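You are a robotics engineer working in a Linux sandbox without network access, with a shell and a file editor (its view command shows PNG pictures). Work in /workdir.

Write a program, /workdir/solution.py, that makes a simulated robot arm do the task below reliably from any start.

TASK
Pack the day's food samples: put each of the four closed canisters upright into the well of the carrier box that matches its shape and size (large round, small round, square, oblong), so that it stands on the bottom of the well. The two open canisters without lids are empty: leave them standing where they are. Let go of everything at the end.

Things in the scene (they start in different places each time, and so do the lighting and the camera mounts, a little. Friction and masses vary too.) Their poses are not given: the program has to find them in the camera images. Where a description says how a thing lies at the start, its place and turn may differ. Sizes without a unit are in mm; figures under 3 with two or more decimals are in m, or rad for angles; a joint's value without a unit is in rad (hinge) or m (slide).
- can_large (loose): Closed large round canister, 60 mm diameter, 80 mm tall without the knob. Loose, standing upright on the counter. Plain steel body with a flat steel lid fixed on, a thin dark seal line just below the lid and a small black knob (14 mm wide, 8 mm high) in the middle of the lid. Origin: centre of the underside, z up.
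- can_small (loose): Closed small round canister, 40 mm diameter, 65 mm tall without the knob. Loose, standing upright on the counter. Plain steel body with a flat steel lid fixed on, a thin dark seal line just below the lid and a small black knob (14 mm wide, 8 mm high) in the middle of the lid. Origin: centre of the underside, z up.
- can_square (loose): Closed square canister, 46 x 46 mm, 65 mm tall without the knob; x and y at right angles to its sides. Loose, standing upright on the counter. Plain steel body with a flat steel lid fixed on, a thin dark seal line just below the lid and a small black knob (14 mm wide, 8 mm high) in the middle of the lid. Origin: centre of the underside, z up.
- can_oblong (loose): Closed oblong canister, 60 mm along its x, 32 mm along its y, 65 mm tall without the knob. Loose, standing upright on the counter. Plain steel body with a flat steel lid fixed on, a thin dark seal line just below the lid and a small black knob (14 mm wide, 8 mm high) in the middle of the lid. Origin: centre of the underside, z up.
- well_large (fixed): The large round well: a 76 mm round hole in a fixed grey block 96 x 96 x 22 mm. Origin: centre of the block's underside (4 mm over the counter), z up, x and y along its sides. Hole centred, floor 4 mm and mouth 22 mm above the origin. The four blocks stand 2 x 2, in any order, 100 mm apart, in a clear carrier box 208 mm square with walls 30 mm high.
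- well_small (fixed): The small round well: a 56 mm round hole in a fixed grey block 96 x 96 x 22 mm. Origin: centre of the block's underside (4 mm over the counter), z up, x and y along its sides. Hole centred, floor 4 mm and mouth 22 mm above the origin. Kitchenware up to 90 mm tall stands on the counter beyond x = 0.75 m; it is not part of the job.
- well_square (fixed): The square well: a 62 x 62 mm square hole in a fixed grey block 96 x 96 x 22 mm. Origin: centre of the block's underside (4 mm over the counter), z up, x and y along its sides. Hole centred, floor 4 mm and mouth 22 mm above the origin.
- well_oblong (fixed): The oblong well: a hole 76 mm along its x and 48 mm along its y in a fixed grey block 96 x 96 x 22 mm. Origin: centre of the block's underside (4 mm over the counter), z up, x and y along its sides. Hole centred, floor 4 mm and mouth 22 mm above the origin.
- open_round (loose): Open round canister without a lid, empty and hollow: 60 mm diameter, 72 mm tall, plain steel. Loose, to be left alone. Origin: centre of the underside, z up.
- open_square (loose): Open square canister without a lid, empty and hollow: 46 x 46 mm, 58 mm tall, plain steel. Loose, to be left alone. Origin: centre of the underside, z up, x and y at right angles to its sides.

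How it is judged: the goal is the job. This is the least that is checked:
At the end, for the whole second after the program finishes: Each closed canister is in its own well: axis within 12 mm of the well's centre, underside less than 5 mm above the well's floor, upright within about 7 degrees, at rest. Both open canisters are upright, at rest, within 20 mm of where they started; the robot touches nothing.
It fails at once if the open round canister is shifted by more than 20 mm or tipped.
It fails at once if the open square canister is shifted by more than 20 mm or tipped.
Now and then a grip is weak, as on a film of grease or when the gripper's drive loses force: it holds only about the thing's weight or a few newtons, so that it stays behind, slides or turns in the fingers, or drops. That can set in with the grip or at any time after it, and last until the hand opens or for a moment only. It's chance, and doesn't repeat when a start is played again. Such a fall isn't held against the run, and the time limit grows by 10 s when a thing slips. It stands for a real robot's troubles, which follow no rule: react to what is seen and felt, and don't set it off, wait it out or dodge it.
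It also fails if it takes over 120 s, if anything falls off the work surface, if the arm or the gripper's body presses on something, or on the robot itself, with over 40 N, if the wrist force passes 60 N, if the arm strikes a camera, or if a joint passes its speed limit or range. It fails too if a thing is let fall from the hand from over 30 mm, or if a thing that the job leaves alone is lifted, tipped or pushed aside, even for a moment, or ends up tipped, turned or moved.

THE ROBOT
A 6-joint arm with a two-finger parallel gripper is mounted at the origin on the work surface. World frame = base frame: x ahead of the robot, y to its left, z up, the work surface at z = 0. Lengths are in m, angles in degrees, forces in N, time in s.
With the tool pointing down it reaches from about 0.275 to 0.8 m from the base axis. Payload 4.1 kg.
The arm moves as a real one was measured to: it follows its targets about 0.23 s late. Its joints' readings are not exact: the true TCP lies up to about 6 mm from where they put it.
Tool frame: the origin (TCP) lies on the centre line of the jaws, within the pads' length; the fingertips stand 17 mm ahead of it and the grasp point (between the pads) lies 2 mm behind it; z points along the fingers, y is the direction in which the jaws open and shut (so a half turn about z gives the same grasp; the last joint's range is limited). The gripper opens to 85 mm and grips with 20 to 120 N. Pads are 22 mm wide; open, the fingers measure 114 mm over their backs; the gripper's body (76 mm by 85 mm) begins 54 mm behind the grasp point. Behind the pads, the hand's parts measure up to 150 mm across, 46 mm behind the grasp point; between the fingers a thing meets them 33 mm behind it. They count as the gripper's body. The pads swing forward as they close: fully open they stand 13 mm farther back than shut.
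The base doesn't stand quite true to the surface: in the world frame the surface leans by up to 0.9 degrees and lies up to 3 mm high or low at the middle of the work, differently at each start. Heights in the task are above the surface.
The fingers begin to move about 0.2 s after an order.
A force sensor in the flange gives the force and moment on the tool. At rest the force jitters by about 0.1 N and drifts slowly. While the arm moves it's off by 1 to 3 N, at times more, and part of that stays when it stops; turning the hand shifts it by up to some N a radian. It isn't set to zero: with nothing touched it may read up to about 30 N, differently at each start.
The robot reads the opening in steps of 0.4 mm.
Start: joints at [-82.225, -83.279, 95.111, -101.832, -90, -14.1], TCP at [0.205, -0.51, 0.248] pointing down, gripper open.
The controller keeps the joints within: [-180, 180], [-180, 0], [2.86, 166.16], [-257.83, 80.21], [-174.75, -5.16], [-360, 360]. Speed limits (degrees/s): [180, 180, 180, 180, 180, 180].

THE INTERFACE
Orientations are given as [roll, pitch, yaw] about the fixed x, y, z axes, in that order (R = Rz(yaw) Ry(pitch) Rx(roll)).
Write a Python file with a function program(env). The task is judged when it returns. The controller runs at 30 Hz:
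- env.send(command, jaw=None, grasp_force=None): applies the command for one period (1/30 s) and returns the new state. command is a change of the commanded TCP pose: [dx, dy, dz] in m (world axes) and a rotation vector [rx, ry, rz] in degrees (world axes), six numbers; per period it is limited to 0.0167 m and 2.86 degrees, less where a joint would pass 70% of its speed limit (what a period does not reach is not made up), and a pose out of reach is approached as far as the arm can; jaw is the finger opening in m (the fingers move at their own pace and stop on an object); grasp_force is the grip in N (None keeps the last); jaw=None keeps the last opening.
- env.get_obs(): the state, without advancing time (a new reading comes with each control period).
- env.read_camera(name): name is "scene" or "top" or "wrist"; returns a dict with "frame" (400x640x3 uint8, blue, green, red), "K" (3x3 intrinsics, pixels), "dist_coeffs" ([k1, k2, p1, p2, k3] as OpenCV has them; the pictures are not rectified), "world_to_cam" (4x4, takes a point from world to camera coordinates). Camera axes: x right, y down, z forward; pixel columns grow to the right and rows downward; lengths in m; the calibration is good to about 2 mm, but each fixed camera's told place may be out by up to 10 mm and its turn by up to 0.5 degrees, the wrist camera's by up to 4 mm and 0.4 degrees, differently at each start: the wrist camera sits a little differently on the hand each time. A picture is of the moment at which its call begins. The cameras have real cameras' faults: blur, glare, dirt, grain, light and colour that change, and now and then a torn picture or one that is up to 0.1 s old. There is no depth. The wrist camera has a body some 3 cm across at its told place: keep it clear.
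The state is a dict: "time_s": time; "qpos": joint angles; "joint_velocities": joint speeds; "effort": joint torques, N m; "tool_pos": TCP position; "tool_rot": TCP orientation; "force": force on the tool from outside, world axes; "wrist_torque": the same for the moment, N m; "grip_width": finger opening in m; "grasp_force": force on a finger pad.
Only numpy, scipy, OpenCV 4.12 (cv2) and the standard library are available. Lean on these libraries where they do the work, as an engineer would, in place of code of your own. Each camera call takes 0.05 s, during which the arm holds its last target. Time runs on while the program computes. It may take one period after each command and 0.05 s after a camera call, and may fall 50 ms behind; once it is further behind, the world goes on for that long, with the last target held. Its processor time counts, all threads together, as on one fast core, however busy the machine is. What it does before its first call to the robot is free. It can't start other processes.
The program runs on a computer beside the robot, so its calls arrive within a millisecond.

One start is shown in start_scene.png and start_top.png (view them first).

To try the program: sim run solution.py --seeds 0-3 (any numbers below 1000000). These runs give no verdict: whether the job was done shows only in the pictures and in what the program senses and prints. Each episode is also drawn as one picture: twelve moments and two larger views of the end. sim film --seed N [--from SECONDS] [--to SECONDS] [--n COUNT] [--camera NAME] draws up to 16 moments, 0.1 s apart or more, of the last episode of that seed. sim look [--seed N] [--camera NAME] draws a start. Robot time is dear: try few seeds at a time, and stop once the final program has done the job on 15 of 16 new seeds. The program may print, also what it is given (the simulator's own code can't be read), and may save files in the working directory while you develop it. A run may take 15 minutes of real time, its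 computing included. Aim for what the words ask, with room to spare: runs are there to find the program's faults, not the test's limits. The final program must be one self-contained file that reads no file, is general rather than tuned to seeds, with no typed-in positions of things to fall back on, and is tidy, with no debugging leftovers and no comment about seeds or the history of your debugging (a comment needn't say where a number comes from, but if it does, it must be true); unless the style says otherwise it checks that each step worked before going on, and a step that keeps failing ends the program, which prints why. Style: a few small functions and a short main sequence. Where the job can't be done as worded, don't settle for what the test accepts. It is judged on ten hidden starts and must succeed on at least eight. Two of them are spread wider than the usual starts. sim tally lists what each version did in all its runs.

View /workdir/start_scene.png

View /workdir/start_top.png

```bash
cd /workdir; ls -la; sim --help; sim run --help; sim look --help; sim film --help; nproc; python3 -c "import cv2,scipy,numpy;print(cv2.__version__,scipy.__version__,numpy.__version__)"
```

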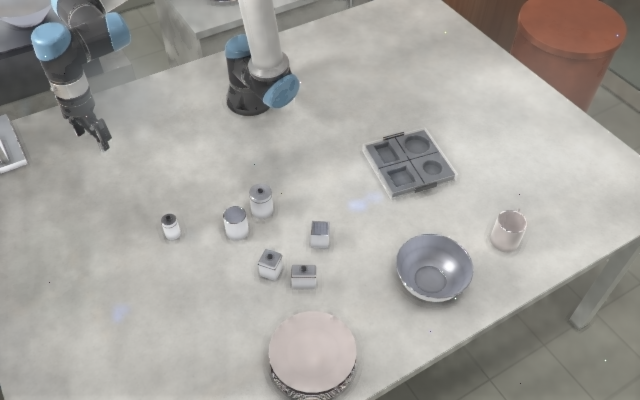

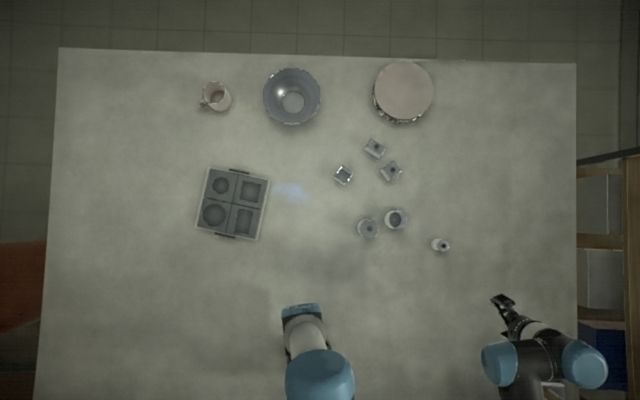

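```text
total 504
drwxr-xr-x  3 agent agent   4096 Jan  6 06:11 .
drwxr-xr-x 23 root  root    4096 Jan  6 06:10 ..
drwxr-xr-x  2 agent agent   4096 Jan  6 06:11 pics
-rw-r--r--  1 agent agent 249866 Jan  1  1970 start_scene.png
-rw-r--r--  1 agent agent 247324 Jan  1  1970 start_top.png
usage: sim [-h] {run,look,film,tally} ...

positional arguments:
  {run,look,film,tally}

options:
  -h, --help            show this help message and exit
usage: sim run [-h] [--seeds SEEDS] [--film] program

positional arguments:
  program

options:
  -h, --help     show this help message and exit
  --seeds SEEDS
  --film
usage: sim look [-h] [--seed SEED] [--camera CAMERA]

options:
  -h, --help       show this help message and exit
  --seed SEED
  --camera CAMERA
usage: sim film [-h] [--seed SEED] [--from START] [--to STOP] [--n N]
                [--camera CAMERA]

options:
  -h, --help       show this help message and exit
  --seed SEED
  --from START
  --to STOP
  --n N
  --camera CAMERA
4
4.12.0 1.16.1 2.3.5
```

```bash
cd /workdir; mkdir -p dev; cat > dev/probe.py <<'E'
import numpy as np, cv2, pickle
def program(env):
    np.set_printoptions(precision=4,suppress=True)
    o=env.get_obs(); print(o)
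    for c in ("scene","top","wrist"):
        d=env.read_camera(c); print(c,{k:v for k,v in d.items() if k!='frame'}); print(np.linalg.inv(d['world_to_cam']))
        cv2.imwrite(f"dev/p_{c}.png",d['frame'])
    import os; print(os.getcwd(), [a for a in dir(env) if a[0]!='_'])
E
sim run dev/probe.py --seeds 0; ls pics dev; for s in 1 2 3 4 5 6; do sim look --seed $s --camera top; done
```

```text
seed 0: ran (1.45 s)
  peaks (forces smoothed over 0.04 s; joint_speed as a share of its limit): {'wrist_N': 0.02, 'joint_speed': 0.0}
  printed:
    {'time_s': 0.0, 'qpos': array([ -82.2261,  -83.2801,   95.1128, -101.8316,  -90.0002,  -14.103 ]), 'joint_velocities': array([ 0.0418, -0.0195, -0.0582, -0.0519, -0.0482, -0.0072]), 'effort': array([ -0.1393, -27.8178, -22.6775,  -2.5273,   0.0014,   0.0055]), 'tool_pos': array([ 0.2049, -0.5104,  0.2483]), 'tool_rot': array([-179.9999,    0.0012,  -68.1231]), 'force': array([ 3.248 ,  5.9309, -9.9144]), 'wrist_torque': array([ 0.1892, -0.0157,  0.0535]), 'grasp_force': 0.0, 'grip_width': 0.08532000000000001}
    scene {'K': array([[605.4,   0. , 328. ],
           [  0. , 605.4, 205. ],
           [  0. ,   0. ,   1. ]]), 'dist_coeffs': array([0.0334, 0.    , 0.    , 0.    , 0.    ]), 'world_to_cam': array([[ 0.5371,  0.8434,  0.0108, -0.2688],
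           [ 0.6545, -0.4086, -0.6361, -0.312 ],
           [-0.5321,  0.3487, -0.7715,  1.9841],
           [ 0.    ,  0.    ,  0.    ,  1.    ]])}
    [[ 0.5371  0.6545 -0.5321  1.4044]
     [ 0.8434 -0.4086  0.3487 -0.5927]
     [ 0.0108 -0.6361 -0.7715  1.3351]
     [ 0.      0.      0.      1.    ]]
    top {'K': array([[354.9,   0. , 319.5],
           [  0. , 354.9, 199.5],
           [  0. ,   0. ,   1. ]]), 'dist_coeffs': array([-0.05,  0.06,  0.  ,  0.  ,  0.  ]), 'world_to_cam': array([[-0.0102, -0.9999, -0.0065, -0.0222],
           [-0.9972,  0.0106, -0.0738,  0.533 ],
           [ 0.0739,  0.0057, -0.9973,  1.1432],
           [ 0.    ,  0.    ,  0.    ,  1.    ]])}
    [[-0.0102 -0.9972  0.0739  0.4469]
     [-0.9999  0.0106  0.0057 -0.0344]
     [-0.0065 -0.0738 -0.9973  1.1792]
     [ 0.      0.      0.      1.    ]]
    wrist {'K': array([[489.59,   0.  , 316.41],
           [  0.  , 489.59, 177.19],
           [  0.  ,   0.  ,   1.  ]]), 'dist_coeffs': array([0., 0., 0., 0., 0.]), 'world_to_cam': array([[-0.9279, -0.3728, -0.0007, -0.017 ],
           [-0.3604,  0.8966,  0.2574,  0.4994],
           [-0.0953,  0.2391, -0.9663,  0.5194],
           [ 0.    ,  0.    ,  0.    ,  1.    ]])}
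    [[-0.9279 -0.3604 -0.0953  0.2137]
     [-0.3728  0.8966  0.2391 -0.5783]
     [-0.0007  0.2574 -0.9663  0.3733]
     [ 0.      0.      0.      1.    ]]
    /workdir ['PlanningError', 'get_obs', 'read_camera', 'send']
1 run
dev:
p_scene.png
p_top.png
p_wrist.png
probe.py

pics:
picture: /workdir/pics/look_1.png
picture: /workdir/pics/look_2.png
picture: /workdir/pics/look_3.png
picture: /workdir/pics/look_4.png
picture: /workdir/pics/look_5.png
picture: /workdir/pics/look_6.png
```

```bash
cd /workdir; python3 -c "
import cv2,numpy as np
I=[cv2.imread(f'pics/look_{i}.png') for i in range(1,7)];print(I[0].shape)
I=[cv2.resize(i,(640,400)) for i in I]
cv2.imwrite('dev/m.png',np.vstack([np.hstack(I[i:i+2]) for i in (0,2,4)]))"
```

View /workdir/dev/m.png

View /workdir/dev/p_wrist.png

```text
(400, 640, 3)
```

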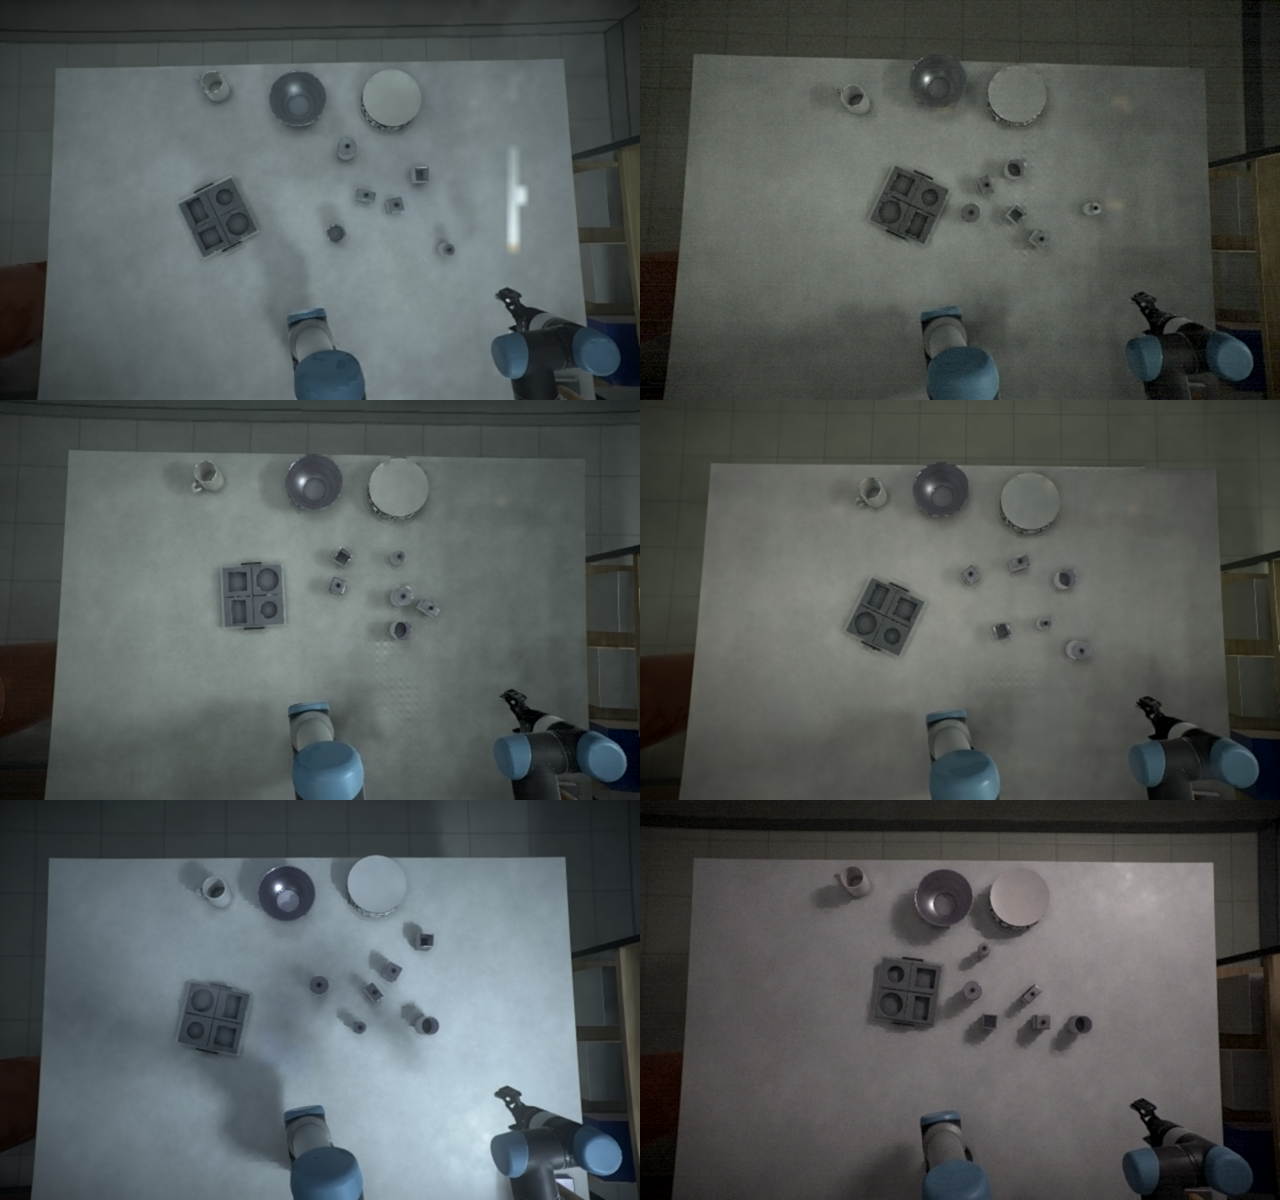

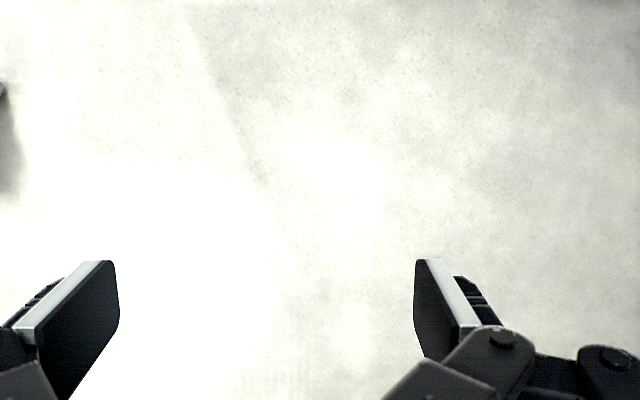

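```bash
cd /workdir; cat > dev/collect.py <<'E'
import numpy as np, cv2, pickle, time
from scipy.spatial.transform import Rotation as Rot
def down(yaw): return Rot.from_euler('xyz',[180,0,yaw],degrees=True)
def program(env):
    o=env.get_obs(); P=[np.array(o['tool_pos']),Rot.from_euler('xyz',o['tool_rot'],degrees=True)]
    log=[];shots=[]
    def shot(c):
        d=env.read_camera(c); d['obs']=env.get_obs(); d['name']=c; shots.append(d)
    def go(p,yaw):
        dp=np.array(p)-P[0]; dr=(down(yaw)*P[1].inv()).as_rotvec(degrees=True)
        n=int(max(np.linalg.norm(dp)/0.013,np.linalg.norm(dr)/2.6,6)*1.57)+1
        s=np.diff((1-np.cos(np.linspace(0,np.pi,n+1)))/2)
        for k in s: log.append(env.send(np.r_[dp*k,dr*k]))
        P[:]=np.array(p),down(yaw)
        for i in range(15): log.append(env.send(np.zeros(6)))
        print(log[-1]['time_s'],(log[-1]['tool_pos']-P[0])*1000,log[-1]['tool_rot'],log[-1]['force'].round(1))
    shot('top');shot('scene')
    for p,y in [((.42,-.36,.30),0),((.58,-.33,.30),0),((.58,-.1,.30),0),((.42,-.1,.30),0),((.48,.24,.30),0),((.48,.24,.18),0),((.5,-.18,.17),-45)]:
        go(p,y); shot('wrist'); shot('wrist')
    pickle.dump((shots,log),open(f'dev/d_{int(shots[0]["world_to_cam"][0,3]*1e6)%100000}.pkl','wb'))
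E
sim run dev/collect.py --seeds 1-6; ls -tr dev
```

```text
seed 1: ran (12.87 s)
  peaks (forces smoothed over 0.04 s; joint_speed as a share of its limit): {'wrist_N': 1.51, 'joint_speed': 0.27}
  printed:
    2.0 [-0.30935066 -0.23248916 -0.05951242] [ 1.79998985e+02 -1.30817129e-03 -1.06570132e-01] [ 3.5  2.1 -2.3]
    3.2667 [-0.84952198 -0.21020648 -0.01349446] [-1.79997449e+02  1.13973028e-03  5.50039439e-03] [ 3.5  2.3 -2.7]
    4.8 [ 0.04820466 -0.69995643  0.02585826] [ 1.79999282e+02 -2.91160198e-03  3.43777734e-03] [ 3.8  2.4 -2.3]
    6.0667 [ 0.84906788 -0.06594105  0.12400613] [ 1.79995898e+02 -4.99228301e-03 -2.75006887e-03] [ 3.9  2.2 -2.3]
    8.0667 [-0.08171543 -0.51531965 -0.01433024] [-1.79999535e+02  3.39930186e-03  2.75017842e-03] [ 3.6  2.2 -2.4]
    9.1667 [0.03355817 0.0130008  0.92122516] [ 1.79998443e+02  1.28113841e-02 -6.87854044e-04] [ 3.6  1.8 -2.2]
    11.4667 [-0.00741392  0.42078563  0.01689619] [ 1.79999832e+02 -2.45549541e-04 -4.49547270e+01] [ 3.4 -3.3 -2.6]
seed 2: ran (12.87 s)
  peaks (forces smoothed over 0.04 s; joint_speed as a share of its limit): {'wrist_N': 1.52, 'joint_speed': 0.27}
  printed:
    2.0 [-0.33081233 -0.25305984 -0.04488522] [ 1.79998500e+02 -4.18460166e-03 -1.05882465e-01] [-0.8  0.9 -8.9]
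    3.2667 [-0.85151427 -0.21703176 -0.00132458] [-1.79997260e+02 -1.77128494e-03  6.18788840e-03] [-0.8  0.5 -8.4]
    4.8 [ 0.03612539 -0.70564391  0.03808839] [ 1.79997843e+02 -4.54133295e-03  4.81292175e-03] [-0.2  0.6 -8.7]
    6.0667 [ 0.8417939  -0.07742134  0.12798174] [ 1.79996713e+02 -6.29570286e-03 -3.43753670e-03] [-0.6  1.  -8.4]
    8.0667 [-0.08499569 -0.53505715 -0.01833463] [1.79999121e+02 3.11230382e-03 4.12527817e-03] [-0.6  0.8 -8.2]
    9.1667 [0.02734881 0.00852221 0.95803166] [1.79998925e+02 7.28914639e-03 6.87450337e-04] [-0.6  0.3 -8.5]
    11.4667 [-0.0181551   0.40945646  0.00398088] [ 1.79999156e+02 -3.71874549e-04 -4.49547270e+01] [-0.1 -1.2 -8.6]
seed 3: ran (12.87 s)
  peaks (forces smoothed over 0.04 s; joint_speed as a share of its limit): {'wrist_N': 1.49, 'joint_speed': 0.27}
  printed:
    2.0 [-0.32067465 -0.23297066 -0.06659767] [ 1.79998026e+02 -1.14672111e-03 -1.05882585e-01] [ 0.3 -0.1  0. ]
    3.2667 [-0.85865417 -0.22490074 -0.00169613] [ 1.79998733e+02 -8.21432773e-05  4.81283935e-03] [ 0.3 -0.   0.2]
    4.8 [ 0.02952471 -0.68789445  0.02509681] [ 1.79998649e+02 -2.64287363e-03  3.43777249e-03] [ 0.1  0.3 -0.2]
    6.0667 [ 0.84233823 -0.05747381  0.12328668] [ 1.79994367e+02 -4.86245312e-03 -3.43764829e-03] [0.4 0.6 0.2]
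    8.0667 [-0.08776715 -0.51007862 -0.01433019] [1.79997776e+02 2.82522135e-03 4.81283529e-03] [0.5 0.1 0.2]
    9.1667 [ 0.03822138 -0.00164826  0.94242073] [ 1.79994026e+02  1.04574828e-02 -1.79789962e-07] [0.3 0.3 0.5]
    11.4667 [-0.02592122  0.44840618 -0.00752353] [ 1.79997722e+02  3.55677829e-03 -4.49533519e+01] [ 1.7  0.9 -0.3]
seed 4: ran (12.87 s)
  peaks (forces smoothed over 0.04 s; joint_speed as a share of its limit): {'wrist_N': 1.51, 'joint_speed': 0.27}
  printed:
    2.0 [-0.30940003 -0.24936638 -0.06704233] [ 1.79998263e+02 -2.66564385e-03 -1.04507431e-01] [-1.6 -2.9 -2.2]
    3.2667 [-0.86539464 -0.22346175 -0.00529601] [-1.79997840e+02 -3.47174018e-04  3.43772140e-03] [-1.1 -2.8 -2.2]
    4.8 [ 0.03199528 -0.6964168   0.06003724] [ 1.79997574e+02 -5.17420345e-03  4.81294454e-03] [-1.2 -3.4 -1.9]
    6.0667 [ 0.84918147 -0.06458322  0.11955126] [ 1.79996714e+02 -6.29582118e-03 -3.43753671e-03] [-0.9 -2.7 -2.6]
    8.0667 [-0.08222585 -0.52164063 -0.00066608] [1.79998206e+02 8.08033222e-04 4.12529959e-03] [-1.2 -2.8 -2.4]
    9.1667 [ 0.050299   -0.01504572  0.94669456] [ 1.79995131e+02  8.58490602e-03 -2.06276961e-03] [-1.5 -2.7 -1.1]
    11.4667 [-0.00344775  0.43303916  0.01379118] [ 1.79998606e+02 -1.17409774e-03 -4.49533519e+01] [-5.5 -1.7 -1.7]
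seed 5: ran (12.87 s)
  peaks (forces smoothed over 0.04 s; joint_speed as a share of its limit): {'wrist_N': 1.52, 'joint_speed': 0.27}
  printed:
    2.0 [-0.31766948 -0.23139568 -0.10119387] [-1.79998452e+02  2.20445011e-03 -1.07257650e-01] [ -1.8 -11.3  -1.5]
    3.2667 [-0.84866646 -0.2046231  -0.02253113] [-1.79997058e+02  2.62674049e-03  4.12534726e-03] [ -2.1 -11.   -1.3]
    4.8 [ 0.04218117 -0.68166369  0.01068335] [1.79999091e+02 1.57280510e-04 4.81284258e-03] [ -1.3 -11.3  -1.8]
    6.0667 [ 0.84577373 -0.05596695  0.11197473] [ 1.79996387e+02 -2.87380552e-03 -4.12526551e-03] [ -0.9 -11.2  -1.4]
    8.0667 [-0.07447099 -0.52329177 -0.00375123] [ 1.79999936e+02  2.58337623e-03 -1.20092020e-08] [ -1.3 -11.1  -1.3]
    9.1667 [0.03089385 0.01251392 0.9181507 ] [ 1.79996810e+02  1.38674665e-02 -6.87909261e-04] [ -1.4 -10.4  -0.4]
    11.4667 [-0.01437928  0.44422281 -0.02118922] [ 1.79999497e+02  5.28750520e-03 -4.49554146e+01] [ 0.  -7.3 -1.3]
seed 6: ran (12.87 s)
  peaks (forces smoothed over 0.04 s; joint_speed as a share of its limit): {'wrist_N': 1.51, 'joint_speed': 0.27}
  printed:
    2.0 [-0.28817033 -0.22364205 -0.0981487 ] [-1.79997256e+02  5.23917426e-04 -1.01757318e-01] [-10.5   6.5   0.7]
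    3.2667 [-0.82249683 -0.19855385 -0.02555945] [-1.79996025e+02  1.71907796e-03  9.62568731e-03] [-10.4   6.4   0.9]
    4.8 [ 0.05873707 -0.67787617  0.03208167] [ 1.79998918e+02 -2.00996739e-03  8.25060706e-03] [-10.4   6.1   1. ]
    6.0667 [ 0.86469337 -0.04874548  0.10690431] [ 1.79996844e+02 -4.76392299e-03  1.20734734e-07] [-10.3   6.8   0.9]
    8.0667 [-0.06122942 -0.52385245 -0.02124744] [-1.79996988e+02  4.64549647e-03  5.50038319e-03] [-10.6   6.1   0.8]
    9.1667 [0.04997569 0.01643732 0.91919757] [1.79999788e+02 1.30997899e-02 1.37478964e-03] [-10.4   6.3   1.2]
    11.4667 [0.01445636 0.43570591 0.00749408] [-1.79998690e+02 -6.68699961e-04 -4.49526643e+01] [-5.9  8.8  1.4]
seed 1 drawn, picture: /workdir/pics/film_7_1.png
seed 2 drawn, picture: /workdir/pics/film_7_2.png
seed 3 drawn, picture: /workdir/pics/film_7_3.png
seed 4 drawn, picture: /workdir/pics/film_7_4.png
seed 5 drawn, picture: /workdir/pics/film_7_5.png
seed 6 drawn, picture: /workdir/pics/film_7_6.png
6 run
probe.py
p_scene.png
p_top.png
p_wrist.png
m.png
collect.py
d_83355.pkl
d_66563.pkl
d_88565.pkl
d_2043.pkl
d_85479.pkl
d_60959.pkl
```

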